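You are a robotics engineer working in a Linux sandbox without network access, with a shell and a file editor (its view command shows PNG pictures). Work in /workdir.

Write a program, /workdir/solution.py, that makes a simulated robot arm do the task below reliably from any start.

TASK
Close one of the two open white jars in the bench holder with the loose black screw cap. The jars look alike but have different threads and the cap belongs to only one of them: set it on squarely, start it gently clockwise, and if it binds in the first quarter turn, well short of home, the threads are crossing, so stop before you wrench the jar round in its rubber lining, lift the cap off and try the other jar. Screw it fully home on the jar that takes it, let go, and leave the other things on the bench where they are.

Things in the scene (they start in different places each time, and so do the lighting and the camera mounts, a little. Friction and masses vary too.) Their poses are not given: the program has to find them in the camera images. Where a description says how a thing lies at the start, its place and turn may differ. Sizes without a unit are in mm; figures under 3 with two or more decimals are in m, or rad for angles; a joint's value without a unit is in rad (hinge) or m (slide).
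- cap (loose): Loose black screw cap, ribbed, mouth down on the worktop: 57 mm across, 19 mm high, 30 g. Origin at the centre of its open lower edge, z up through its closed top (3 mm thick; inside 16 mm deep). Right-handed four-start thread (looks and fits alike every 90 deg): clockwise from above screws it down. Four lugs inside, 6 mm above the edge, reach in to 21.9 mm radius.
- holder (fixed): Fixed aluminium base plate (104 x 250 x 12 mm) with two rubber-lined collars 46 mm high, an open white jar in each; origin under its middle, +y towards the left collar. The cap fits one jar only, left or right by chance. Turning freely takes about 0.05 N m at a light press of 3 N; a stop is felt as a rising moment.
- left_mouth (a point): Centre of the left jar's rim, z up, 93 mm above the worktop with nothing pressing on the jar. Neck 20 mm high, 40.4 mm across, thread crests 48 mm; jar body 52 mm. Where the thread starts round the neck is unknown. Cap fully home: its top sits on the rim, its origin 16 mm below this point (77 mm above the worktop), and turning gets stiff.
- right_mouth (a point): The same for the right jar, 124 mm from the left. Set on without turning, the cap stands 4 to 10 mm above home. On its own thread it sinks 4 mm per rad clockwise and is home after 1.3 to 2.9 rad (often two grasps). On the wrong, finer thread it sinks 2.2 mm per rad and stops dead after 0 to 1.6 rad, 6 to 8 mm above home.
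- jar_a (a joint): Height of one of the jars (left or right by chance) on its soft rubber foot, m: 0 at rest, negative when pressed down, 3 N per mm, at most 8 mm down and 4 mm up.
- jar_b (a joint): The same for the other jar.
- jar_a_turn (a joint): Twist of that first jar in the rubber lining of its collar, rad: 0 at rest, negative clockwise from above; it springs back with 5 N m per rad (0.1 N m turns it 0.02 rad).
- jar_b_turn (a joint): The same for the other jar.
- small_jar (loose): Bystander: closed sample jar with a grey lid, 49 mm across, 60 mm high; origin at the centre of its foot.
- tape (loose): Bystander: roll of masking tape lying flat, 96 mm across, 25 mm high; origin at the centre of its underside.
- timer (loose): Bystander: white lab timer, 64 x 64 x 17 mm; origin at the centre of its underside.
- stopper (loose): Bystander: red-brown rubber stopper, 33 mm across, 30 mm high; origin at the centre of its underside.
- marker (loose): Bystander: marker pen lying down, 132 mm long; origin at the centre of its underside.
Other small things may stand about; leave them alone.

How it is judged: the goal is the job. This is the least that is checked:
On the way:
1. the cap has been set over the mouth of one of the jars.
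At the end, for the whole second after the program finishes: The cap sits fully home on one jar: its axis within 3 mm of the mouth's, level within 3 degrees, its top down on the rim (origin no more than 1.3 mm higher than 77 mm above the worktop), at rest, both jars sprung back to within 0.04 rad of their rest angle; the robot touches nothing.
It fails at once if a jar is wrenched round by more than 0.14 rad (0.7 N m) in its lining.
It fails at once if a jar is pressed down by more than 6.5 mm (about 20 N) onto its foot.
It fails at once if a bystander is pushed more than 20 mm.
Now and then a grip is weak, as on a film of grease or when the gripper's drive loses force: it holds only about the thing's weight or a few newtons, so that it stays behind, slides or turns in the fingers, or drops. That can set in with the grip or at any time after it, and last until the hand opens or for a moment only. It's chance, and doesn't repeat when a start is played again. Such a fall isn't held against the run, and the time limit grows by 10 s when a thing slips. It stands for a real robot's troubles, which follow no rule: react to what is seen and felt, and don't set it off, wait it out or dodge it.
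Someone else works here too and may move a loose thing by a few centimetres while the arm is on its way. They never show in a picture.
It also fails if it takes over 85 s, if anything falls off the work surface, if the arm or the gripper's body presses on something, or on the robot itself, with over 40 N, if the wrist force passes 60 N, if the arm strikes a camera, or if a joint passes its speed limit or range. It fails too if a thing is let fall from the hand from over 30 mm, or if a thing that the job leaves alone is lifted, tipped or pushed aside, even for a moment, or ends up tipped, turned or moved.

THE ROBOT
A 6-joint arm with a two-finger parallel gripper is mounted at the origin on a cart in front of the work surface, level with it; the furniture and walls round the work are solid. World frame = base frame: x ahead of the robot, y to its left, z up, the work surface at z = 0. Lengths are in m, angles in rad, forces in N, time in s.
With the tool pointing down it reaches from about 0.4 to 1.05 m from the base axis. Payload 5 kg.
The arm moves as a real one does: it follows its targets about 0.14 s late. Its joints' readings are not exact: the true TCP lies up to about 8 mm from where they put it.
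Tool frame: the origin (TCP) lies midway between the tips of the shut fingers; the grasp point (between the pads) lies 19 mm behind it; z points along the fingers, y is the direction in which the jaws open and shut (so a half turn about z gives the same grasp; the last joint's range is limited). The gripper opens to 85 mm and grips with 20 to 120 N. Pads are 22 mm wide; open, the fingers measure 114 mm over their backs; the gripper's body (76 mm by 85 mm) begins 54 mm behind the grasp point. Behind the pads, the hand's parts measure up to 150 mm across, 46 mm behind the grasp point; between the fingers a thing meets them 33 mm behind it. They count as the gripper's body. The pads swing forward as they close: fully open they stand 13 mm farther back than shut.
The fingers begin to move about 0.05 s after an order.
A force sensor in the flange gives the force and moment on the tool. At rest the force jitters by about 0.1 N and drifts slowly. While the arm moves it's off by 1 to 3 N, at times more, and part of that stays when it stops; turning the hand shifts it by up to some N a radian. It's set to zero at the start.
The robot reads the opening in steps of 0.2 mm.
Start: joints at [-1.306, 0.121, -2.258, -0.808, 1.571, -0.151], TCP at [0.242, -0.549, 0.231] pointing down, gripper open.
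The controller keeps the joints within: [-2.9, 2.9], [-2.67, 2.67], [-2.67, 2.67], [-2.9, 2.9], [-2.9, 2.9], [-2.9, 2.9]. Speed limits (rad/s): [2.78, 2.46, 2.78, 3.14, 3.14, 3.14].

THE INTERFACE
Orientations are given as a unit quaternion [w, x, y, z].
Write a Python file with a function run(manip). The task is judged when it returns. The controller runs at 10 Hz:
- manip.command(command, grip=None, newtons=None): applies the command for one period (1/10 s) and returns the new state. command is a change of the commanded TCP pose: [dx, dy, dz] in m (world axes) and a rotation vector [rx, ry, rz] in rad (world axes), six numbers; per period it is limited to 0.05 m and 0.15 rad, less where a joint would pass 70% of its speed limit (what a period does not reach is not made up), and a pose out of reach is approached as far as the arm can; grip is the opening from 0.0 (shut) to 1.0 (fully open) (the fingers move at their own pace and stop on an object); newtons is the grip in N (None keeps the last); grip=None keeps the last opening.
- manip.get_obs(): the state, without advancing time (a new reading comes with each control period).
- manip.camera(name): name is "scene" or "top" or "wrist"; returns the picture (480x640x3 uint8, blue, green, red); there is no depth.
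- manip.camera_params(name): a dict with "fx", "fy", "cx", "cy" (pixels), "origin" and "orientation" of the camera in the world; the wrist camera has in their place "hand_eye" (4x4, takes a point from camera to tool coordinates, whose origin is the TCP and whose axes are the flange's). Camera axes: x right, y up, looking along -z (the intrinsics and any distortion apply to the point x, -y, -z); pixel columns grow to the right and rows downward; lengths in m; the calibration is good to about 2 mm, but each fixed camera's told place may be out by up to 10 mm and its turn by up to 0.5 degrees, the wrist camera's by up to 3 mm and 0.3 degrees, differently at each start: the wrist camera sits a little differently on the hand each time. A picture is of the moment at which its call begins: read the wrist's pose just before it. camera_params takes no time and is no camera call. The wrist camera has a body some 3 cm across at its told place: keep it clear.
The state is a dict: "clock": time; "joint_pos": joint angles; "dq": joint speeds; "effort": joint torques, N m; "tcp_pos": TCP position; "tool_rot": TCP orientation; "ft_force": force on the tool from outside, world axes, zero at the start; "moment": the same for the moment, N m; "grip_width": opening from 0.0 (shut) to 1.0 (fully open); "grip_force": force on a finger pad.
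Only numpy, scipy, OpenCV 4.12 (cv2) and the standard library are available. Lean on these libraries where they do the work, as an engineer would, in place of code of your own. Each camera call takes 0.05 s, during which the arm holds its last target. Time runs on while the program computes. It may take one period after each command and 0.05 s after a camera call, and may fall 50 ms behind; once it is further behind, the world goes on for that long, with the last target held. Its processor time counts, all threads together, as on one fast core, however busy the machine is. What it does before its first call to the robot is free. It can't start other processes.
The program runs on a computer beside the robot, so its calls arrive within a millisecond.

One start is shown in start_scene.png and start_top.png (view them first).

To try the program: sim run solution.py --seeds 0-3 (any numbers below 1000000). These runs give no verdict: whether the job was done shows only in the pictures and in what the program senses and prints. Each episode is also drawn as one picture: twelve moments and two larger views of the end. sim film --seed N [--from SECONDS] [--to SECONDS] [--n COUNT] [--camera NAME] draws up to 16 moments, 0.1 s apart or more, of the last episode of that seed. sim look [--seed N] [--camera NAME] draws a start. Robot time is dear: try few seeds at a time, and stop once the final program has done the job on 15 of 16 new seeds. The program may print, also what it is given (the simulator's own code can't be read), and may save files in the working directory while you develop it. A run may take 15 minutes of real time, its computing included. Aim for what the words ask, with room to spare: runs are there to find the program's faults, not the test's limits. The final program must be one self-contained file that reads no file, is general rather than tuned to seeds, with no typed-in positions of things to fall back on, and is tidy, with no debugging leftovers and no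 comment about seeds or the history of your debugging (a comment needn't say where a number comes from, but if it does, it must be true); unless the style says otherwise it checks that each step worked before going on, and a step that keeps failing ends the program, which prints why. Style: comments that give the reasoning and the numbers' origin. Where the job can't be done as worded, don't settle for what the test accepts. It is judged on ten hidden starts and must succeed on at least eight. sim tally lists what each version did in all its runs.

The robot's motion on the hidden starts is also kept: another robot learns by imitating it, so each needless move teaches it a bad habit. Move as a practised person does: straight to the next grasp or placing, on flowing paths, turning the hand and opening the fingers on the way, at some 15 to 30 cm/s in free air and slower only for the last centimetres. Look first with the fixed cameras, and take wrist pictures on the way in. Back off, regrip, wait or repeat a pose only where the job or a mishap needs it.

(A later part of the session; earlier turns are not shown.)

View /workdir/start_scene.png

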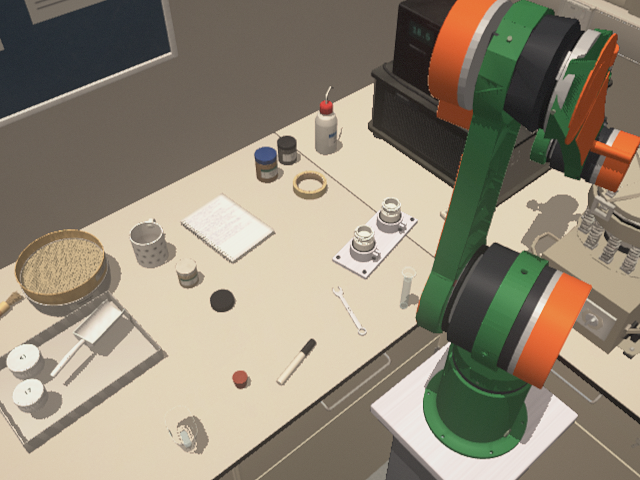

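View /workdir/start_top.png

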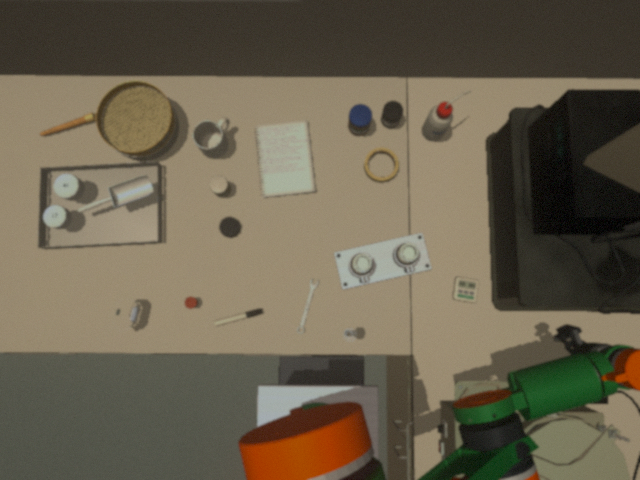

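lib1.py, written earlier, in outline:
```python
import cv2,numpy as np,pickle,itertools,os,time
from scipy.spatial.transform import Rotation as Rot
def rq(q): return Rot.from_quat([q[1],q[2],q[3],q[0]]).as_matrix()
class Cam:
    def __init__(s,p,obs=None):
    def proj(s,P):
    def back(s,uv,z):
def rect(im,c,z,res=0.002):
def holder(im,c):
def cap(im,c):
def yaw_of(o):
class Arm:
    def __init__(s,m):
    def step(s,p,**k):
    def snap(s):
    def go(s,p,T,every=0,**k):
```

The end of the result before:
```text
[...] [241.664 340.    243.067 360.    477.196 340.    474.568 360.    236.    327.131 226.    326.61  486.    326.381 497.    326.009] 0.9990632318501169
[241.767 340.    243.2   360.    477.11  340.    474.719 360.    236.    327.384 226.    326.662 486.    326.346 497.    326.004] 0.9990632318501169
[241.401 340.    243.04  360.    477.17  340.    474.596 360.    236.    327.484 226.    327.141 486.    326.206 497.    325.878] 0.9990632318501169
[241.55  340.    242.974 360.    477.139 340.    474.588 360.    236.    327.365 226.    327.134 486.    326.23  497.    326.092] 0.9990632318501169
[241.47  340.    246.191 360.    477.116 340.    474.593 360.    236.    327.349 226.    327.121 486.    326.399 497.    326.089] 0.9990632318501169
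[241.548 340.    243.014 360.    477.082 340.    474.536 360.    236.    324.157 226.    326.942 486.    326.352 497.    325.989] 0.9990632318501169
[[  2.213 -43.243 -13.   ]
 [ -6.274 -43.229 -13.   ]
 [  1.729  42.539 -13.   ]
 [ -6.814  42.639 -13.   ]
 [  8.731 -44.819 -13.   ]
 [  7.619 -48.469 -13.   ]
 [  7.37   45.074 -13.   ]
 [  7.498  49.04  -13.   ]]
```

```bash
cd /workdir; cat > t2.py <<'E'
from lib1 import *
import glob
np.set_printoptions(precision=3,suppress=True,linewidth=200)
d=pickle.load(open(glob.glob('d1/*')[0],'rb'))
L=d['log']
for l in L[-20:]+L[36:52]: print('%.2f'%l['clock'],l['cmd']*1e3,(l['tcp_pos'])*1e3,Rot.from_matrix(rq(l['tool_rot'])@(Rot.from_rotvec([0,0,yaw_of(l)]).as_matrix()@np.diag([1,-1,-1])).T).as_rotvec()*1e3)
y=np.unwrap([yaw_of(l) for l in L])+1.155;F=np.array([np.r_[l['ft_force'],l['moment']] for l in L])
A=np.c_[np.cos(y)-1,np.sin(y)]
c=np.linalg.lstsq(A,F,rcond=None)[0];print(c,(F-A@c).std(0))
c2=np.linalg.lstsq(A[:50],F[:50],rcond=None)[0];print(c2)
print(np.c_[y,F-A@c][50:125:3])
I=[]
for k in (0,1,2,3):
    t,o,im=d['pics'][k];print(o['tcp_pos'],Cam(d['wp'],o).o);I.append((255*(im/255.)**.55).astype('u1'))
cv2.imwrite('m.png',np.vstack([np.hstack(I[:2]),np.hstack(I[2:])]))
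E
python3 t2.py
```

View /workdir/m.png

```text
16.16 [ 424.  172.  130. 1000.] [425.255 171.824 130.67 ] [-0.046  0.246 -0.   ]
16.26 [ 424.  172.  130. 1000.] [425.21  171.836 130.69 ] [-0.045  0.279 -0.   ]
16.36 [ 424.  172.  130. 1000.] [425.185 171.832 130.68 ] [-0.061  0.355 -0.   ]
16.46 [ 424.  172.  130. 1000.] [425.149 171.824 130.649] [-0.083  0.458 -0.   ]
16.56 [ 424.  172.  130. 1000.] [425.123 171.817 130.627] [-0.094  0.53  -0.   ]
16.71 [ 424.    172.    127.76 1000.  ] [425.098 171.896 130.617] [-0.086  0.481 -0.   ]
16.81 [ 424.    172.    121.68 1000.  ] [426.094 172.191 130.685] [ 0.701 -3.7   -0.004]
16.91 [ 424.    172.    112.72 1000.  ] [427.283 172.509 127.443] [ 1.517 -8.015 -0.017]
17.06 [ 424.    172.    101.84 1000.  ] [425.039 172.052 113.035] [-0.637  2.2   -0.001]
17.16 [ 424.  172.   90. 1000.] [424.949 172.037 105.088] [-0.457  1.206 -0.   ]
17.26 [ 424.    172.     78.16 1000.  ] [424.627 171.973  94.802] [-0.195 -0.17   0.   ]
17.41 [ 424.    172.     67.28 1000.  ] [421.349 171.352  75.066] [-2.54  12.24  -0.039]
17.51 [ 424.    172.     58.32 1000.  ] [422.019 171.481  67.753] [-1.979  9.269 -0.022]
17.61 [ 424.    172.     52.24 1000.  ] [423.045 171.674  60.265] [-1.296  5.673 -0.008]
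17.76 [ 424.  172.   50. 1000.] [421.089 171.303  48.594] [-2.73  13.256 -0.046]
17.86 [ 424.  172.   50. 1000.] [422.228 171.517  47.968] [-2.071  9.744 -0.025]
17.96 [ 424.  172.   50. 1000.] [424.62  171.973  50.382] [-0.66   2.274 -0.001]
18.06 [ 424.  172.   50. 1000.] [426.032 172.239  52.161] [ 0.162 -2.079 -0.001]
18.16 [ 424.  172.   50. 1000.] [426.318 172.293  52.472] [ 0.33  -2.938 -0.002]
18.26 [ 424.  172.   50. 1000.] [426.159 172.262  52.126] [ 0.199 -2.282 -0.001]
4.26 [476.731 -85.752 175.      0.   ] [463.431 -93.899 188.799] [ 0.482  1.16  -0.   ]
4.36 [487.29  -79.437 163.854   0.   ] [474.202 -88.272 180.308] [-1.198 -3.077 -0.002]
4.46 [497.257 -73.475 153.333   0.   ] [484.35  -81.685 167.885] [-0.012 -0.039 -0.   ]
4.61 [506.04  -68.222 144.062   0.   ] [495.356 -73.182 149.638] [ 3.339  9.797 -0.016]
4.71 [513.047 -64.032 136.667   0.   ] [502.331 -69.344 143.846] [ 2.163  6.588 -0.007]
4.81 [517.685 -61.258 131.771   0.   ] [510.413 -65.396 138.381] [ 0.725  2.294 -0.001]
4.91 [519.363 -60.254 130.      0.   ] [515.589 -62.02  131.581] [ 1.399  4.598 -0.003]
5.06 [519.363 -60.254 130.      0.   ] [517.911 -60.137 127.488] [ 1.943  6.503 -0.006]
5.16 [519.363 -60.254 130.      0.   ] [519.045 -60.461 129.92 ] [ 0.432  1.437 -0.   ]
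5.26 [519.363 -60.254 130.      0.   ] [520.094 -60.772 132.389] [-0.996 -3.349 -0.002]
5.36 [519.363 -60.254 130.      0.   ] [520.235 -60.818 132.733] [-1.19  -4.004 -0.002]
5.46 [519.363 -60.254 130.      0.   ] [519.996 -60.745 132.148] [-0.866 -2.916 -0.001]
5.61 [519.363 -60.254 130.     10.15 ] [519.49  -60.594 130.895] [-0.171 -0.586 -0.   ]
5.71 [519.363 -60.254 130.     39.2  ] [519.328 -60.546 130.499] [ 0.05   0.149 -0.   ]
5.81 [519.363 -60.254 130.     85.05 ] [519.315 -60.542 130.46 ] [ 0.069  0.22  -0.   ]
5.91 [519.363 -60.254 130.    145.6  ] [519.314 -60.541 130.458] [ 0.072  0.226 -0.   ]
[[ 1.389  7.901 -0.101  0.272 -0.049 -0.073]
 [-8.775  1.176 -0.38   0.038  0.302  0.029]] [0.591 0.591 0.58  0.017 0.016 0.005]
[[-0.262  9.014 -2.754  0.155  0.043 -0.084]
 [-9.747  1.852 -2.142 -0.034  0.361  0.022]]
[[ 1.189  0.328  0.784 -0.034  0.028  0.003  0.003]
 [ 1.354  0.195  0.81   0.002  0.016  0.004  0.003]
 [ 1.619 -0.087 -0.064  0.058 -0.    -0.008  0.002]
 [ 1.933 -0.659 -0.04   0.233  0.011  0.024  0.006]
 [ 2.223 -0.619 -0.061  0.534  0.007  0.021  0.004]
 [ 2.448 -0.028 -0.355  0.152 -0.012  0.013 -0.005]
 [ 2.552  0.212  0.42  -0.371  0.011 -0.022 -0.011]
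 [ 2.555  0.297  0.163 -0.237  0.009 -0.019 -0.   ]
 [ 2.551  0.269 -0.48  -0.149  0.006 -0.013 -0.001]
 [ 2.482 -0.432 -1.144 -0.613 -0.01   0.016  0.006]
 [ 2.336 -0.764 -1.282 -0.032 -0.021  0.022  0.01 ]
 [ 2.109 -0.062 -0.647 -0.133 -0.009  0.006  0.003]
 [ 1.862  1.098 -0.663  1.263 -0.012  0.005  0.001]
 [ 1.565 -0.216  0.679  0.1    0.012 -0.004 -0.002]
 [ 1.246 -0.992  0.62  -0.374 -0.01   0.004  0.001]
 [ 0.92   0.541  0.324  0.36   0.015 -0.003  0.008]
 [ 0.604 -0.617  0.014 -0.023  0.02   0.008  0.   ]
 [ 0.311 -1.059  1.028 -1.032  0.015  0.025  0.012]
 [ 0.05  -0.155  0.314 -1.162  0.023  0.017 -0.   ]
 [-0.149 -0.389 -0.053 -0.217  0.012  0.013  0.003]
 [-0.286 -0.129  0.047  0.093  0.011  0.014  0.005]
 [-0.343 -1.087  0.572 -0.161  0.01   0.037  0.001]
 [-0.345 -0.531  0.454  0.011  0.016  0.019  0.008]
 [-0.339 -0.433  0.673 -0.21   0.007  0.017  0.   ]
 [-0.237 -0.33   0.481 -0.343  0.006  0.043  0.007]]
[ 0.242 -0.548  0.231] [ 0.289 -0.62   0.373]
[ 0.248 -0.535  0.23 ] [ 0.297 -0.605  0.372]
[ 0.274 -0.475  0.229] [ 0.334 -0.537  0.37 ]
[ 0.313 -0.388  0.227] [ 0.385 -0.434  0.369]
```

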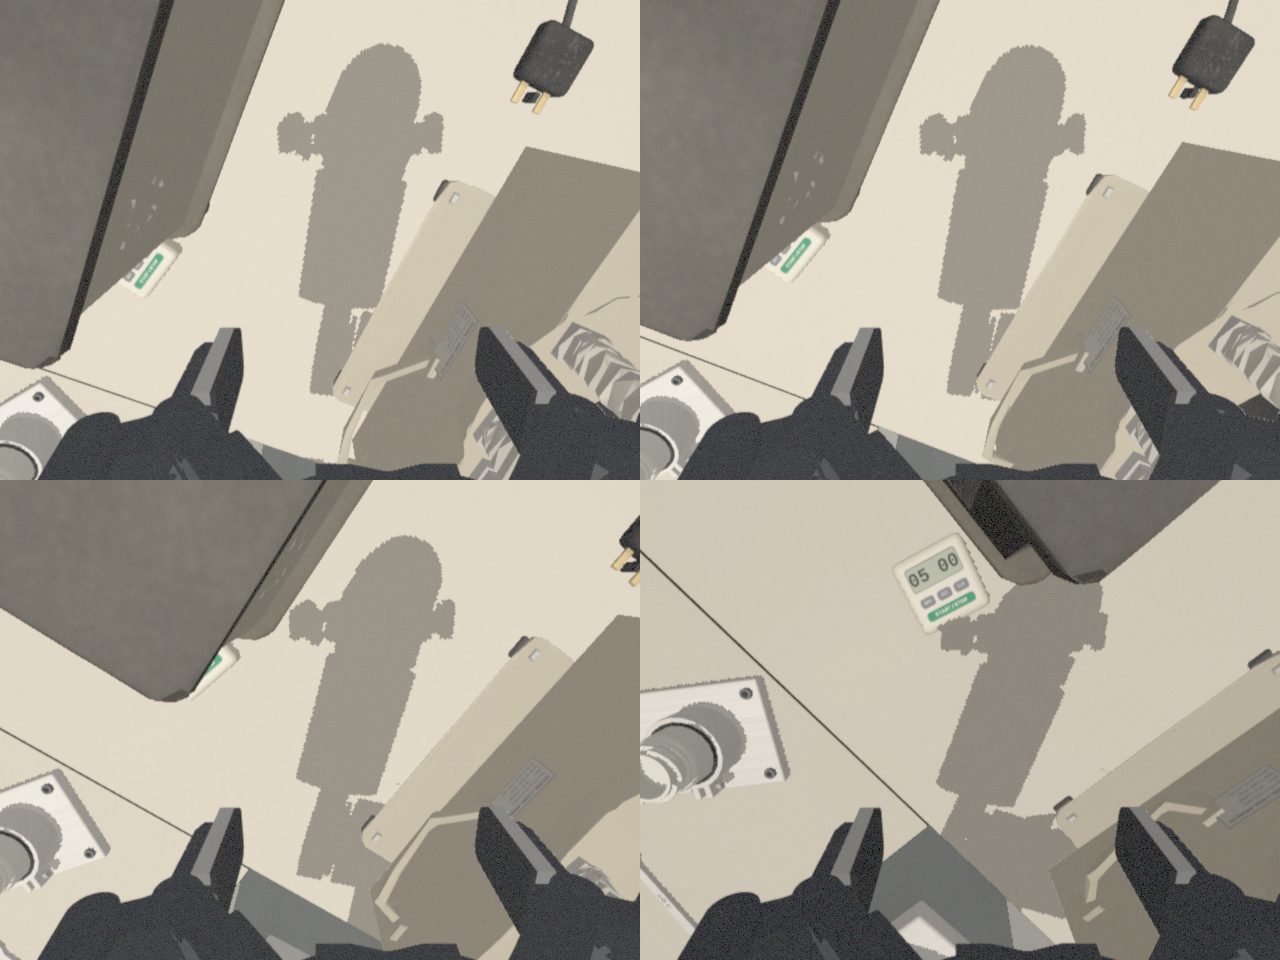

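```bash
cd /workdir; python3 -c "
from lib1 import *
import glob
d=pickle.load(open(glob.glob('d1/*')[0],'rb'))
for z in (.16,.18,.2,.22): print(z,Cam(d['wp'],d['pics'][2][1]).back([175,220],z),Cam(d['wp'],d['pics'][3][1]).back([450,103],z))"
cat > solution.py <<'E'
"""Screw the loose black cap onto whichever of the two jars takes it."""
import itertools

import cv2
import numpy as np
from scipy.ndimage import gaussian_filter1d, map_coordinates
from scipy.optimize import least_squares
from scipy.spatial.transform import Rotation

# ---- Sizes from the task description (m, N, rad) ----
CAP_R, CAP_H = 0.0285, 0.019
RIM_Z, HOME_Z = 0.093, 0.077
JAR_Y = 0.062
COLLAR_Z = 0.046
FOOT_K = 3000.0
PITCH = 0.004
WRONG_PITCH = 0.0022
FULL_OPEN = 0.085
PERIOD = 0.1

# ---- Measured in wrist pictures ----
SCREWS = np.array([[sx * 0.0397, sy * 0.113, 0.0165] for sx in (1, -1) for sy in (1, -1)])
LINING_R = 0.0292
CAP_OUTLINE = ((0.0283, 0.0), (0.0283, 0.018))
PAD_Y, PAD_X, PAD_Z = 0.0429, 0.0077, -0.013

RAMP = 0.7
SPEED, TURN_SPEED = 0.28, 1.0
GRIP_N = 50.0
READY = 0.072 / FULL_OPEN
GRASP_UP = -0.004
SET_YAW = 0.9
PRESS = 3.0
STIFF = 0.22
UP = np.array([0.0, 0.0, 1.0])
CV_AXES = np.diag([1.0, -1.0, -1.0])


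class Failed(Exception):
    """A step failed for good; the message says why."""


class Mishap(Exception):
    """The cap slipped, was dropped or was missed; taking it anew may mend that."""


def rotation(quat):
    return Rotation.from_quat(np.roll(quat, -1)).as_matrix()


def about_z(angle):
    return Rotation.from_rotvec(angle * UP).as_matrix()


def circle(count):
    angles = np.linspace(0, 2 * np.pi, count, endpoint=False)
    return np.c_[np.cos(angles), np.sin(angles), np.zeros(count)]


def unit(v):
    return v / np.linalg.norm(v, axis=-1, keepdims=True)


# --------------------------------------------------------------------------- seeing

class View:
    """A grey picture with the pinhole model and pose of the camera that took it."""

    def __init__(self, image, params, origin, axes):
        self.image = image
        self.grey = cv2.cvtColor(image, cv2.COLOR_BGR2GRAY).astype(np.float32)
        self.K = np.array([[params["fx"], 0, params["cx"]], [0, params["fy"], params["cy"]], [0, 0, 1]])
        self.origin, self.axes = origin, axes @ CV_AXES

    def project(self, points):
        p = (points - self.origin) @ self.axes @ self.K.T
        return p[..., :2] / np.maximum(p[..., 2:], 1e-3)

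    def shows(self, pixels, margin=4):
        height, width = self.grey.shape
        return np.all((pixels > margin) & (pixels < [width - margin, height - margin]), axis=-1)

    def plan(self, centre, reach, cell):
        steps = np.arange(-round(reach / cell), round(reach / cell) + 1) * cell
        grid = centre + np.stack(np.meshgrid(steps, steps, [0.0], indexing="ij"), -1)[:, :, 0]
        pixels = self.project(grid).astype(np.float32)
        grey = cv2.remap(self.grey, pixels, None, cv2.INTER_LINEAR, borderMode=cv2.BORDER_REPLICATE)
        return np.log(grey + 10), grid

    def edges(self, pixels, normals, reach):
        along = np.arange(-reach, reach + 0.01, 0.25)
        at = pixels[:, None] + normals[:, None] * along[:, None]
        profile = map_coordinates(self.grey, [at[..., 1], at[..., 0]], order=1, mode="nearest")
        slope = 4 * gaussian_filter1d(profile, 3, axis=1, order=1)
        contrast = slope / (gaussian_filter1d(profile, 3, axis=1) + 15)
        peak = along[contrast.argmax(1)]
        weight = np.maximum(slope, 0) ** 2 * (abs(along - peak[:, None]) < 1.8)
        offset = weight @ along / (weight.sum(1) + 1e-9)
        found = pixels + normals * offset[:, None]
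        return found, (contrast.max(1) > 0.15) & (abs(peak) < reach - 0.5) & self.shows(found)


def peaks(score, floor):
    return (score == cv2.dilate(score, np.ones((7, 7)))) & (score > floor)


def dark_discs(view, centre, reach):
    cell, half = 0.002, 19
    plan, grid = view.plan(centre + (CAP_H - 0.004) * UP, reach + half * cell, cell)
    outside = (np.hypot(*np.mgrid[-half:half + 1, -half:half + 1]) > CAP_R / cell).astype(np.float32)
    score = cv2.matchTemplate(plan, outside, cv2.TM_CCOEFF_NORMED)
    darkness = cv2.matchTemplate(plan, outside, cv2.TM_CCOEFF) / (outside.var() * outside.size)
    keep = peaks(score, 0.55) & (darkness > 0.45)
    spots = grid[half:-half, half:-half][keep] - (CAP_H - 0.004) * UP
    order = np.argsort(-score[keep])
    return spots[order], score[keep][order]


def dark_dots(view, centre, reach):
    plan, grid = view.plan(centre, reach, 0.002)
    plan = cv2.GaussianBlur(plan, (0, 0), 1.0)
    xx, yy, xy = (cv2.Sobel(plan, -1, *order, ksize=5) for order in ((2, 0), (0, 2), (1, 1)))
    roundness = (xx + yy) / 2 - np.hypot((xx - yy) / 2, xy)
    return grid[peaks(roundness, 2.0)]


def find_cap(top, scene, centre, reach):
    best, best_score = None, 0.0
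    spots, scores = dark_discs(top, centre, reach)
    for spot, score in zip(spots[:6], scores):
        score += max(dark_discs(scene, spot, 0.03)[1], default=0.0)
        if score > best_score:
            best, best_score = spot, score
    return best if best_score > 1.3 else None


def fit_cap(view, guess, reach, jaws=None):
    rings = np.vstack([r * circle(120) + z * UP for r, z in CAP_OUTLINE])
    normals = circle(90)[:, :2]
    if jaws is not None:
        across = unit(view.project(guess + 0.01 * jaws) - view.project(guess))
        normals = normals[abs(normals @ across) < 0.75]

    def outline(origin):
        pixels = view.project(origin + rings)
        return pixels[(normals @ pixels.T).argmax(1)]

    origin = guess
    for span in (reach, 3):
        found, good = view.edges(outline(origin), normals, span)
        if good.mean() < 0.4:
            return None
        fit = least_squares(lambda mm: ((outline(mm / 1000) - found) * normals).sum(1)[good],
                            origin * 1000, loss="cauchy", f_scale=span / 6, max_nfev=15)
        origin = fit.x / 1000
    return origin if (abs(fit.fun) < 1.0).sum() > 0.6 * len(normals) else None


def camera_shift(view):
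    points = np.array([[x, s * PAD_Y, PAD_Z] for s in (1, -1) for x in np.linspace(-0.006, 0.003, 6)]
                      + [[PAD_X, s * y, PAD_Z] for s in (1, -1) for y in np.linspace(0.0455, 0.0485, 6)])
    outward = np.repeat([[0, -1, 0], [0, 1, 0], [1, 0, 0], [1, 0, 0]], 6, axis=0)
    along = np.cross(outward, UP)
    tangents = unit(view.project(points + 0.001 * along) - view.project(points))
    normals = tangents[:, ::-1] * [1, -1]
    normals *= np.sign(((view.project(points + 0.001 * outward) - view.project(points)) * normals).sum(1))[:, None]
    shift = np.zeros(3)
    for span in (14, 3):
        found, good = view.edges(view.project(points - shift), normals, span)
        if good.reshape(4, 6).sum(1).min() < 2:
            return None
        fit = least_squares(lambda mm: ((view.project(points - mm / 1000) - found) * normals).sum(1)[good],
                            shift * 1000, loss="soft_l1", f_scale=0.5)
        shift = fit.x / 1000
    return shift if np.median(abs(fit.fun)) < 0.5 and abs(shift).max() < 0.008 else None


class Holder:
    """Pose (x, y, z, yaw) of the jar holder, in the frame the joint readings give."""

    def __init__(self, top):
        dots = dark_dots(top, np.array([0.65, 0.0, SCREWS[0, 2]]), 0.45)
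        width, length = 2 * SCREWS[0, :2]
        gaps = np.linalg.norm(dots[:, None] - dots, axis=2)
        best = 0.012
        self.pose = None
        for a, b in np.argwhere(abs(gaps - length) < 0.006):
            lengthwise = unit(dots[a] - dots[b])
            across = np.cross(lengthwise, UP) * width
            error = abs(gaps[a, b] - length) + sum(
                np.linalg.norm(dots - dots[k] - across, axis=1).min() for k in (a, b))
            if error < best:
                middle = (dots[a] + dots[b] + across) / 2
                best, self.pose = error, np.array([*middle[:2], 0.0, np.arctan(-lengthwise[0] / lengthwise[1])])
        if self.pose is None:
            raise Failed("the holder is not to be seen")
        self.doubt = 0.03

    def world(self, points, pose=None):
        pose = self.pose if pose is None else pose
        c, s = np.cos(pose[3]), np.sin(pose[3])
        return pose[:3] + points @ np.array([[c, s, 0], [-s, c, 0], [0, 0, 1]])

    def home(self, side):
        return self.world(np.array([0.0, side * JAR_Y, HOME_Z]))

    def refine(self, view):
        pose = self.pose.copy()
        screws = self.world(SCREWS)
        dots = dark_dots(view, screws.mean(0), 0.125 + self.doubt)
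        offsets = (dots[:, None] - screws).reshape(-1, 3)
        if self.doubt > 0.005:
            offsets = offsets[np.linalg.norm(offsets, axis=1) < self.doubt]
            if len(offsets) == 0:
                return False
            agree = np.linalg.norm(offsets[:, None] - offsets, axis=2) < 0.008
            if agree.sum(1).max() < 3:
                return False
            pose[:3] += offsets[agree[agree.sum(1).argmax()]].mean(0)
        smooth = cv2.GaussianBlur(np.log(view.grey + 15), (0, 0), 2.5)
        radial = np.tile(circle(60), (2, 1))
        centres = np.repeat([[0, JAR_Y, COLLAR_Z], [0, -JAR_Y, COLLAR_Z]], 60, axis=0)
        lining = centres + LINING_R * radial
        for span in (8, 3):
            seen, sockets = [], []
            for screw, pixel in zip(SCREWS, view.project(self.world(SCREWS, pose))):
                socket = darkest_spot(view, smooth, pixel, span + 1)
                if socket is not None:
                    seen.append(screw)
                    sockets.append(socket)
            rim = self.world(lining, pose)
            outward = self.world(lining + 0.001 * radial, pose) - rim
            pixels = view.project(rim)
            normals = unit(view.project(rim + outward) - pixels)
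            found, good = view.edges(pixels, normals, span)
            good &= (unit(outward) * unit(view.origin - rim)).sum(1) > -0.05
            good &= pixels[:, 1] < 320
            if len(seen) < 1 or good.sum() < 12:
                return False
            seen, sockets = np.array(seen), np.array(sockets)

            def misfit(step):
                trial = self.pose + step * [1e-3, 1e-3, 1e-3, 1e-2]
                return np.r_[(view.project(self.world(seen, trial)) - sockets).ravel(),
                             0.5 * ((view.project(self.world(lining[good], trial)) - found[good]) * normals[good]).sum(1),
                             step * 0.0005 / self.doubt]

            fit = least_squares(misfit, (pose - self.pose) / [1e-3, 1e-3, 1e-3, 1e-2], loss="cauchy",
                                f_scale=span / 6, max_nfev=15)
            pose = self.pose + fit.x * [1e-3, 1e-3, 1e-3, 1e-2]
        if np.median(abs(fit.fun[:-4])) > 0.4:
            return False
        self.pose, self.doubt = pose, 0.002
        return True


def darkest_spot(view, smooth, pixel, reach):
    if not view.shows(pixel, reach + 6) or pixel[1] > 320:
        return None
    u, v = np.round(pixel).astype(int) - reach
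    patch = smooth[v:v + 2 * reach + 1, u:u + 2 * reach + 1]
    row, col = np.unravel_index(patch.argmin(), patch.shape)
    if min(row, col) == 0 or max(row, col) == 2 * reach:
        return None
    lines = np.array([patch[row, col - 1:col + 2], patch[row - 1:row + 2, col]])
    bend = lines @ [1, -2, 1]
    if bend.min() < 0.025:
        return None
    return np.array([u + col, v + row]) + lines @ [0.5, 0, -0.5] / bend


def clearest_yaw(top, cap, seen_at):
    plan, grid = top.plan(cap + 0.015 * UP, 0.1, 0.002)
    plan = cv2.GaussianBlur(plan, (0, 0), 1.0)
    clutter = np.hypot(cv2.Sobel(plan, -1, 1, 0), cv2.Sobel(plan, -1, 0, 1)) > 0.25
    clutter &= np.linalg.norm((grid - seen_at)[..., :2], axis=2) > CAP_R + 0.01
    spots = (grid - cap)[clutter]

    def cost(yaw):
        x, y, _ = abs(spots @ about_z(yaw)).T
        gap = np.hypot(np.maximum(x - 0.014, 0), np.maximum(y - 0.05, 0))
        return (np.clip(1 - gap / 0.025, 0, 1) ** 2).sum() + 2 * (yaw - SET_YAW) ** 2

    return min(SET_YAW + np.linspace(-1.6, 1.4, 31), key=cost)


# --------------------------------------------------------------------------- moving

class Arm:
    def __init__(self, manip):
        self.manip = manip
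        self.wrist = manip.camera_params("wrist")
        self.shifts = []
        self.yaw = 0.0
        self.read(manip.get_obs())
        self.start_yaw = self.yaw
        self.sent = np.r_[self.pos, self.yaw]
        self.goal = self.sent.copy()
        self.strokes = []
        self.free_readings = []
        self.bias_fit = np.zeros((2, 4))
        self.bias_zero = np.zeros(4)
        self.opening = 1.0

    def read(self, obs):
        self.time, self.pos, self.axes = obs["clock"], obs["tcp_pos"], rotation(obs["tool_rot"])
        heading = np.arctan2(self.axes[1, 0], self.axes[0, 0])
        self.yaw += (heading - self.yaw + np.pi) % (2 * np.pi) - np.pi
        self.width = obs["grip_width"] * FULL_OPEN
        self.last_joint = obs["joint_pos"][5]
        self.raw_load = np.r_[obs["ft_force"], obs["moment"][2]]

    def stroke(self, delta, seconds=None, delay=0.0, speed=SPEED):
        delta = np.r_[delta, 0.0][:4]
        if seconds is None:
            seconds = max(np.linalg.norm(delta[:3]) / speed, abs(delta[3]) / TURN_SPEED, PERIOD)
        self.strokes.append((self.time + delay, seconds, delta))
        self.goal = self.goal + delta
        return delay + seconds

    def target(self, time):
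        pose = self.goal.copy()
        for start, seconds, delta in self.strokes:
            t = np.maximum(time - start - np.array([0, RAMP, seconds, RAMP + seconds]), 0)
            pose -= delta * (1 - t ** 2 @ [1, -1, -1, 1] / (2 * RAMP * seconds))
        return pose

    def time_left(self):
        return max((start + seconds + RAMP - self.time for start, seconds, _ in self.strokes), default=0.0)

    def halt(self):
        velocity = (self.target(self.time + PERIOD) - self.sent) / PERIOD
        self.strokes, self.goal = [], self.sent.copy()
        self.strokes.append((self.time - RAMP, RAMP, velocity * RAMP))
        self.goal += velocity * RAMP / 2

    def step(self, nudge=0.0):
        self.goal = self.goal + nudge
        delta = self.target(self.time + PERIOD) - self.sent
        delta /= max(1.0, np.linalg.norm(delta[:3]) / 0.048, abs(delta[3]) / 0.145)
        self.sent = self.sent + delta
        self.read(self.manip.command([*delta[:3], 0, 0, delta[3]], grip=self.opening, newtons=GRIP_N))
        self.strokes = [s for s in self.strokes if s[0] + s[1] + RAMP > self.time]

    def fly(self):
        self.step()
        self.free_readings.append(np.r_[self.bias_terms(), self.raw_load])

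    def bias_terms(self):
        turned = self.yaw - self.start_yaw
        return np.array([np.cos(turned) - 1, np.sin(turned)])

    def tare(self):
        data = np.array(self.free_readings)
        self.bias_fit = np.linalg.lstsq(data[:, :2], data[:, 2:], rcond=None)[0]
        self.bias_fit[:, 2] = 0
        self.bias_zero = (data[-6:, 2:] - data[-6:, :2] @ self.bias_fit).mean(0)

    def load(self):
        return self.raw_load - self.bias_terms() @ self.bias_fit - self.bias_zero

    def fixed_view(self, name):
        params = self.manip.camera_params(name)
        self.time += 0.05
        return View(self.manip.camera(name), params, params["origin"], rotation(params["orientation"]))

    def wrist_view(self):
        image = self.manip.camera("wrist")
        self.time += 0.05
        mount = self.wrist["hand_eye"]
        if self.opening == 1.0 and self.width > FULL_OPEN - 0.0005 and len(self.shifts) < 9:
            shift = camera_shift(View(image, self.wrist, mount[:3, 3], mount[:3, :3]))
            if shift is not None:
                self.shifts.append(shift)
        origin = mount[:3, 3] + (np.median(self.shifts, axis=0) if self.shifts else 0.0)
        return View(image, self.wrist, self.pos + self.axes @ origin, self.axes @ mount[:3, :3])


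# --------------------------------------------------------------------------- the job

class Job:
    def __init__(self, manip):
        self.arm = Arm(manip)
        self.top = self.arm.fixed_view("top")
        self.holder = Holder(self.top)
        self.cap = find_cap(self.top, self.arm.fixed_view("scene"), np.array([0.65, 0.0, 0.0]), 0.45)
        if self.cap is None:
            raise Failed("the cap is not to be seen")
        self.in_hand = None

    def say(self, text):
        print(f"{self.arm.time:5.1f} s  {text}")

    def held_cap(self):
        return self.arm.pos + self.arm.axes @ self.in_hand

    def reach_for_cap(self):
        arm = self.arm
        via = self.holder.pose[:3] * [1, 1, 0]
        via *= 0.47 / np.linalg.norm(via)
        via[2] = arm.pos[2]
        first = arm.stroke(via - arm.pos)
        second = arm.stroke(self.cap + 0.16 * UP - via, delay=first)
        arm.stroke([0, 0, 0, clearest_yaw(self.top, self.cap, self.cap) - arm.yaw], second)
        for count in itertools.count():
            if arm.time_left() < RAMP + 0.3:
                break
            arm.fly()
            if count % 3 == 0 and count > 10:
                view = arm.wrist_view()
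                if np.linalg.norm((arm.pos - self.holder.pose[:3])[:2]) < 0.15:
                    self.holder.refine(view)

    def sight_cap(self, view, reach):
        for spot in dark_discs(view, self.cap, reach)[0][:2]:
            origin = fit_cap(view, spot, 12)
            if origin is not None:
                return origin
        return None

    def pick(self):
        arm = self.arm
        arm.stroke((self.cap[2] + 0.05 - arm.goal[2]) * UP, speed=0.2, delay=0.2)
        last = None
        for _ in range(40):
            arm.fly()
            seen = self.sight_cap(arm.wrist_view(), 0.08)
            if seen is None:
                continue
            steady = last is not None and np.linalg.norm(seen - last) < 0.002
            self.cap = last = seen
            arm.stroke([*(seen - arm.goal[:3])[:2], 0], speed=0.15)
            if steady and np.linalg.norm((seen - arm.pos)[:2]) < 0.008 and arm.pos[2] - seen[2] < 0.11:
                break
        else:
            raise Failed("no steady sight of the cap")
        arm.opening = READY
        arm.stroke((self.cap[2] - GRASP_UP - arm.goal[2]) * UP, speed=0.1)
        while arm.time_left() > 0:
            arm.fly()
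            if arm.pos[2] - self.cap[2] > 0.03:
                seen = self.sight_cap(arm.wrist_view(), 0.06)
                if seen is not None:
                    self.cap = seen
                    arm.stroke(seen - GRASP_UP * UP - arm.goal[:3], PERIOD) if np.linalg.norm(seen - GRASP_UP * UP - arm.goal[:3]) > 0.001 else None
        self.close()

    def close(self):
        arm = self.arm
        arm.opening = 0.0
        for count in range(15):
            before = arm.width
            arm.step()
            if count > 1 and abs(arm.width - before) < 0.0004:
                break
        self.in_hand = arm.axes.T @ (self.cap - arm.pos) * [1, 0, 1]
        self.check_hold(arm.wrist_view(), True)
        self.say(f"holding the cap {self.in_hand * 1000} width {arm.width}")

    def check_hold(self, view=None, fresh=False):
        arm = self.arm
        if abs(arm.width - 2 * CAP_R) > 0.004:
            raise Mishap("the cap is not between the fingers")
        if view is not None:
            seen = fit_cap(view, self.held_cap(), 10, arm.axes[:, 1])
            if seen is not None:
                self.in_hand = arm.axes.T @ (seen - arm.pos)
            else:
                self.say("cap not seen in hand")

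    def over(self, side, height, yaw):
        offset = about_z(yaw) @ CV_AXES @ self.in_hand
        return np.r_[self.holder.home(side) + height * UP - offset, yaw]

    def carry(self, side):
        arm = self.arm
        yaw = np.clip(arm.goal[3], SET_YAW - 0.4, SET_YAW + 0.7)
        high = self.over(side, RIM_Z - HOME_Z + 0.02, yaw)
        rise = arm.stroke((high[2] - arm.goal[2]) * UP)
        across = arm.stroke(high - arm.goal, delay=rise + 0.15)
        arm.stroke(-0.015 * UP, 0.3, delay=across + 0.3)
        for count in itertools.count():
            arm.fly()
            self.check_hold()
            if count > 4:
                view = arm.wrist_view()
                self.check_hold(view)
                if self.holder.refine(view):
                    error = self.over(side, RIM_Z - HOME_Z + 0.005, yaw) - arm.goal
                    if np.linalg.norm(error) > 0.001:
                        arm.stroke(error)
            if arm.time_left() < 0.2:
                break

    def set_on(self, side):
        arm = self.arm
        for _ in range(30):
            error = (self.holder.home(side) - self.held_cap())[:2]
            if np.linalg.norm(error) < 0.0005 and arm.time_left() == 0:
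                break
            arm.goal[:2] += 0.25 * error
            arm.fly()
        arm.tare()
        for _ in range(60):
            error = (self.holder.home(side) - self.held_cap())[:2]
            load = arm.load()
            if load[2] > 2.0:
                break
            arm.step(np.r_[0.2 * error + self.give(load), -0.001, 0])
        self.lag = 0.0
        for _ in range(4):
            self.follow(PRESS, 0.0, 0.0)
        self.say(f"set on {self.height(side) * 1000:.1f} mm above home")

    def give(self, load):
        size = np.linalg.norm(load[:2])
        return load[:2] * np.clip(size - 1.5, 0, 10) / max(size, 1e-6) * 2e-5

    def height(self, side):
        return self.held_cap()[2] + self.arm.load()[2] / FOOT_K - self.holder.home(side)[2]

    def follow(self, press, turn, pitch):
        arm = self.arm
        load = arm.load()
        ahead = arm.sent[3] + turn - arm.yaw
        wanted = arm.pos[2] + (load[2] - press) / FOOT_K + pitch * ahead + self.lag
        self.lag = np.clip(self.lag + 0.1 * (load[2] - press) / FOOT_K, -0.001, 0.001)
        dz = np.clip(0.6 * (wanted - arm.sent[2] - pitch * turn) + pitch * turn, -0.001, 0.002)
        lever = arm.axes @ self.in_hand
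        swing = (lever - about_z(turn) @ lever)[:2]
        arm.step(np.r_[swing + self.give(load), dz, turn])

    def screw(self, side):
        arm = self.arm
        start = arm.yaw
        for count in itertools.count():
            if arm.load()[3] > STIFF or start - arm.yaw > 3.3:
                break
            self.follow(PRESS, -0.03, 0.003)
        self.follow(PRESS, arm.yaw - arm.sent[3] + 0.02, 0.0)
        self.follow(PRESS, 0.0, 0.0)
        self.check_hold(arm.wrist_view())
        height = self.height(side)
        self.say(f"stiff after {start - arm.yaw:.2f} rad, {height * 1000:.1f} mm above home")
        return start, height < 0.003

    def unscrew(self, side, start):
        arm = self.arm
        for _ in range(100):
            if self.held_cap()[2] - self.holder.home(side)[2] > 0.014:
                return
            left = start - arm.sent[3]
            if left > 1e-6:
                self.follow(0.0, min(left, 0.08), WRONG_PITCH)
            else:
                self.follow(-5.0, 0.03 if arm.load()[2] < -3 else 0.0, 0.0)
        raise Failed("the cap will not come off")

    def let_go(self):
        arm = self.arm
        arm.opening = 1.0
        for _ in range(3):
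            arm.step()
        arm.stroke(0.07 * UP, speed=0.2)
        while arm.time_left() > 0:
            arm.step()
        view = arm.wrist_view()
        self.holder.refine(view)
        self.cap = self.holder.home(self.side)
        seen = self.sight_cap(view, 0.02)
        self.say(f"final {(seen - self.cap) * 1000} shifts {np.round(np.array(arm.shifts) * 1000, 2).tolist()}")

    def run(self):
        self.reach_for_cap()
        self.pick()
        for side in (1, -1):
            self.side = side
            self.carry(side)
            self.set_on(side)
            start, home = self.screw(side)
            if home:
                break
            self.unscrew(side, start)
        self.let_go()


def run(manip):
    try:
        Job(manip).run()
    except (Failed, Mishap) as why:
        print("Stopped:", why)
E
cat > devtail.py <<'E'


_run = run
def run(manip):
    import pickle, os, sys, traceback
    class Rec:
        def __init__(s): s.log=[]; s.pics=[]; s.job=None
        def state(s):
            f=sys._getframe(2); names=[]
            while f:
                if isinstance(f.f_locals.get('self'),Job): s.job=f.f_locals['self']; names.append(f.f_code.co_name)
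                f=f.f_back
            j=s.job; d={'tag':'<'.join(names[:2])}
            if j is not None and hasattr(j,'in_hand'):
                d.update(holder=j.holder.pose.copy(),cap=np.array(j.cap),in_hand=None if j.in_hand is None else j.in_hand.copy(),load=j.arm.load(),sent=j.arm.sent.copy(),yaw=j.arm.yaw,shift=np.median(j.arm.shifts,axis=0) if j.arm.shifts else np.zeros(3))
            return d
        def command(s,c,**k):
            d=s.state(); d.update(manip.get_obs(),c=np.array(c),grip=k.get('grip')); s.log.append(d)
            return manip.command(c,**k)
        def camera(s,n):
            d=s.state(); d.update(manip.get_obs()); im=manip.camera(n); s.pics.append((n,d,im)); return im
        def __getattr__(s,n): return getattr(manip,n)
    r=Rec(); P={n:manip.camera_params(n) for n in('top','scene','wrist')}
    try: _run(r)
    except Exception: print(traceback.format_exc())
    os.makedirs('rec',exist_ok=True); name='rec/%d.pkl'%(int(P['top']['origin'][0]*1e7)%100000)
    pickle.dump(dict(log=r.log,pics=r.pics,P=P),open(name,'wb')); print(name)
E
cat > dev.sh <<'E'
cat solution.py devtail.py > dev.py; sim run dev.py --seeds $1
E
cat > show.py <<'E'
import pickle,sys,numpy as np
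from solution import *
np.set_printoptions(precision=1,suppress=True,linewidth=220,sign=' ')
d=pickle.load(open('rec/%s.pkl'%sys.argv[1],'rb'));a,b=float(sys.argv[2]),float(sys.argv[3]);st=int(sys.argv[4]) if len(sys.argv)>4 else 1
for l in [l for l in d['log'] if a<=l['clock']<=b and 'sent' in l][::st]:
    s='%5.2f %-16s'%(l['clock'],l['tag'][:16])
    if l['in_hand'] is None: s+=' tcp %s cap %s'%(l['tcp_pos']*1e3,l['cap']*1e3)
    else:
        c=l['tcp_pos']+rotation(l['tool_rot'])@l['in_hand'];h=l['holder']
        e=min((c-h[:3]-about_z(h[3])@[0,sd*JAR_Y,HOME_Z] for sd in(1,-1)),key=np.linalg.norm)
        s+=' cap-home %s h %.1f ih %s'%(e*1e3,e[2]*1e3+l['load'][2]/3,l['in_hand']*1e3)
    print(s,'H',l['holder'][:3]*1e3,'lag',(l['sent'][:3]-l['tcp_pos'])*1e3,'yaw %.3f'%l['yaw'],'F',l['load'][:3],'M %.3f w %.1f g %.0f'%(l['load'][3],l['grip_width']*85,l['grip_force']))
E
cat > off.py <<'E'
from solution import *
import pickle,time
for i in range(8):
    d=pickle.load(open('d0/%d.pkl'%i,'rb'));V=lambda n:View(d[n],d[n+'_p'],d[n+'_p']['origin'],rotation(d[n+'_p']['orientation']))
    t=time.process_time();top=V('top');h=Holder(top);c=find_cap(top,V('scene'),np.array([.65,0,0]),.45);y=clearest_yaw(top,c,c)
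    H=d['wrist_p']['hand_eye']
    print(h.pose.round(3),c,round(y,2),time.process_time()-t,camera_shift(View(d['wrist'],d['wrist_p'],H[:3,3],H[:3,:3])))
import glob
d=pickle.load(open(glob.glob('d1/*')[0],'rb'));H=d['wp']['hand_eye'];h=Holder(View(d['top'],d['tp'],d['tp']['origin'],rotation(d['tp']['orientation'])))
np.set_printoptions(precision=2,suppress=True)
for tg,o,im in d['pics'][3:]:
    s=camera_shift(View(im,d['wp'],H[:3,3],H[:3,:3]));R=rotation(o['tool_rot'])
    if s is not None: sh=s
    v=View(im,d['wp'],o['tcp_pos']+R@(H[:3,3]+sh),R@H[:3,:3]);t=time.process_time();ok=h.refine(v);t1=time.process_time()
    c=[fit_cap(v,p,12) for p in dark_discs(v,np.r_[d['cp'],0],.08)[0][:1]]
    print(tg,None if s is None else s*1e3,ok,h.home(1)*1e3,[k*1e3 for k in c if k is not None],'%.3f %.3f'%(t1-t,time.process_time()-t1))
E
OMP_NUM_THREADS=1 python3 off.py
```

```text
0.16 [ 0.36353139 -0.44185342  0.16      ] [ 0.3430462  -0.47935224  0.16      ]
0.18 [ 0.36069819 -0.45087398  0.18      ] [ 0.34708162 -0.47496983  0.18      ]
0.2 [ 0.35786499 -0.45989455  0.2       ] [ 0.35111704 -0.47058743  0.2       ]
0.22 [ 0.35503179 -0.46891512  0.22      ] [ 0.35515246 -0.46620502  0.22      ]
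[ 0.484 -0.11   0.    -0.61 ] [0.424 0.172 0.   ] 0.9 0.080264475 [ 0.00059102 -0.00016289  0.00037716]
[ 0.55  -0.075  0.     0.149] [0.474 0.154 0.   ] 0.9 0.06434519300000008 [-0.0014094   0.00065206  0.00082959]
[ 0.605 -0.136  0.    -0.061] [0.45  0.318 0.   ] 1.5 0.07042609700000002 [ 0.00103339  0.00033017 -0.00069863]
[0.557 0.014 0.    0.48 ] [0.63  0.228 0.   ] 1.4 0.06340118400000005 [5.69029032e-05 2.77169792e-03 5.26567880e-05]
[ 0.565 -0.032  0.     0.277] [0.454 0.294 0.   ] 1.7 0.06326890299999999 [-0.00134391  0.0006634  -0.00291549]
[ 0.602 -0.094  0.     0.088] [0.594 0.156 0.   ] 0.5 0.07036874799999993 [-3.24562429e-03 -5.03759465e-05 -1.66227175e-03]
[ 0.538 -0.137  0.    -0.07 ] [0.53  0.288 0.   ] 0.9 0.06640397099999995 [-0.00127461 -0.00016375  0.00177718]
[ 0.571 -0.038  0.     0.044] [0.49  0.174 0.   ] 0.9 0.07684535199999987 [-0.00105436  0.00155239  0.00041738]
m1 [ 0.38 -0.17  0.43] False [519.98 -59.44  77.  ] [] 0.003 0.002
m1 [ 0.39 -0.15  0.33] False [519.98 -59.44  77.  ] [] 0.003 0.002
m1 [ 0.4  -0.15  0.33] True [508.99 -58.92  73.69] [] 0.017 0.002
m1 [ 0.47 -0.16  0.31] True [508.67 -59.25  73.3 ] [] 0.016 0.017
hold [ 0.43 -0.16  0.29] True [508.51 -59.41  73.  ] [array([409.8 , 179.66,  -8.8 ])] 0.015 0.015
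m2 [ 1.07  0.09 -0.78] True [509.12 -59.75  74.13] [array([410.2 , 178.84,  -7.28])] 0.017 0.016
m2 [ 0.57 -0.16  0.26] True [508.69 -60.07  73.12] [] 0.014 0.015
m2 None True [509.07 -60.67  74.24] [] 0.015 0.017
L [ 0.38 -0.15  0.31] True [508.96 -60.68  74.45] [] 0.013 0.016
turn [ 0.38 -0.15  0.35] True [508.87 -60.85  75.23] [] 0.013 0.002
turn None True [508.75 -61.43  74.96] [] 0.014 0.002
turn None True [508.75 -61.54  74.53] [] 0.013 0.002
turn [ 2.25 -0.19  0.29] True [509.6  -59.65  74.79] [] 0.015 0.002
turn [ 0.64 -0.13  0.25] True [509.33 -60.66  75.1 ] [] 0.015 0.014
turn [ 0.64 -0.14  0.27] True [509.48 -60.38  72.74] [] 0.016 0.002
turn [ 0.4  -0.16  0.33] True [509.81 -60.3   72.09] [] 0.015 0.002
turn [ 0.41 -0.15  0.32] True [509.78 -60.29  71.96] [] 0.014 0.002
m3 [ 0.51 -0.15  0.32] True [509.33 -60.46  72.09] [] 0.015 0.002
m3 [ 0.46 -0.2   0.25] True [508.53 -60.76  73.47] [array([409.66, 171.34,  -7.05])] 0.016 0.012
m3 [ 0.43 -0.15  0.34] False [508.53 -60.76  73.47] [array([411.15, 167.23,  -8.11])] 0.006 0.010
cap [ 0.38 -0.15  0.33] False [508.53 -60.76  73.47] [array([411.2 , 167.14,  -8.08])] 0.006 0.010
cap [ 1.53 -0.15  0.3 ] False [508.53 -60.76  73.47] [array([411.79, 168.05,  -7.99])] 0.006 0.010
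cap [ 4.06 -2.89 -5.92] False [508.53 -60.76  73.47] [array([411.2 , 171.66,  -0.69])] 0.006 0.009
cap [ 0.53 -0.15  0.33] False [508.53 -60.76  73.47] [array([412.  , 167.29,  -5.69])] 0.006 0.010
cap [ 0.55 -0.15  0.33] False [508.53 -60.76  73.47] [array([412.12, 167.22,  -5.54])] 0.006 0.010
```

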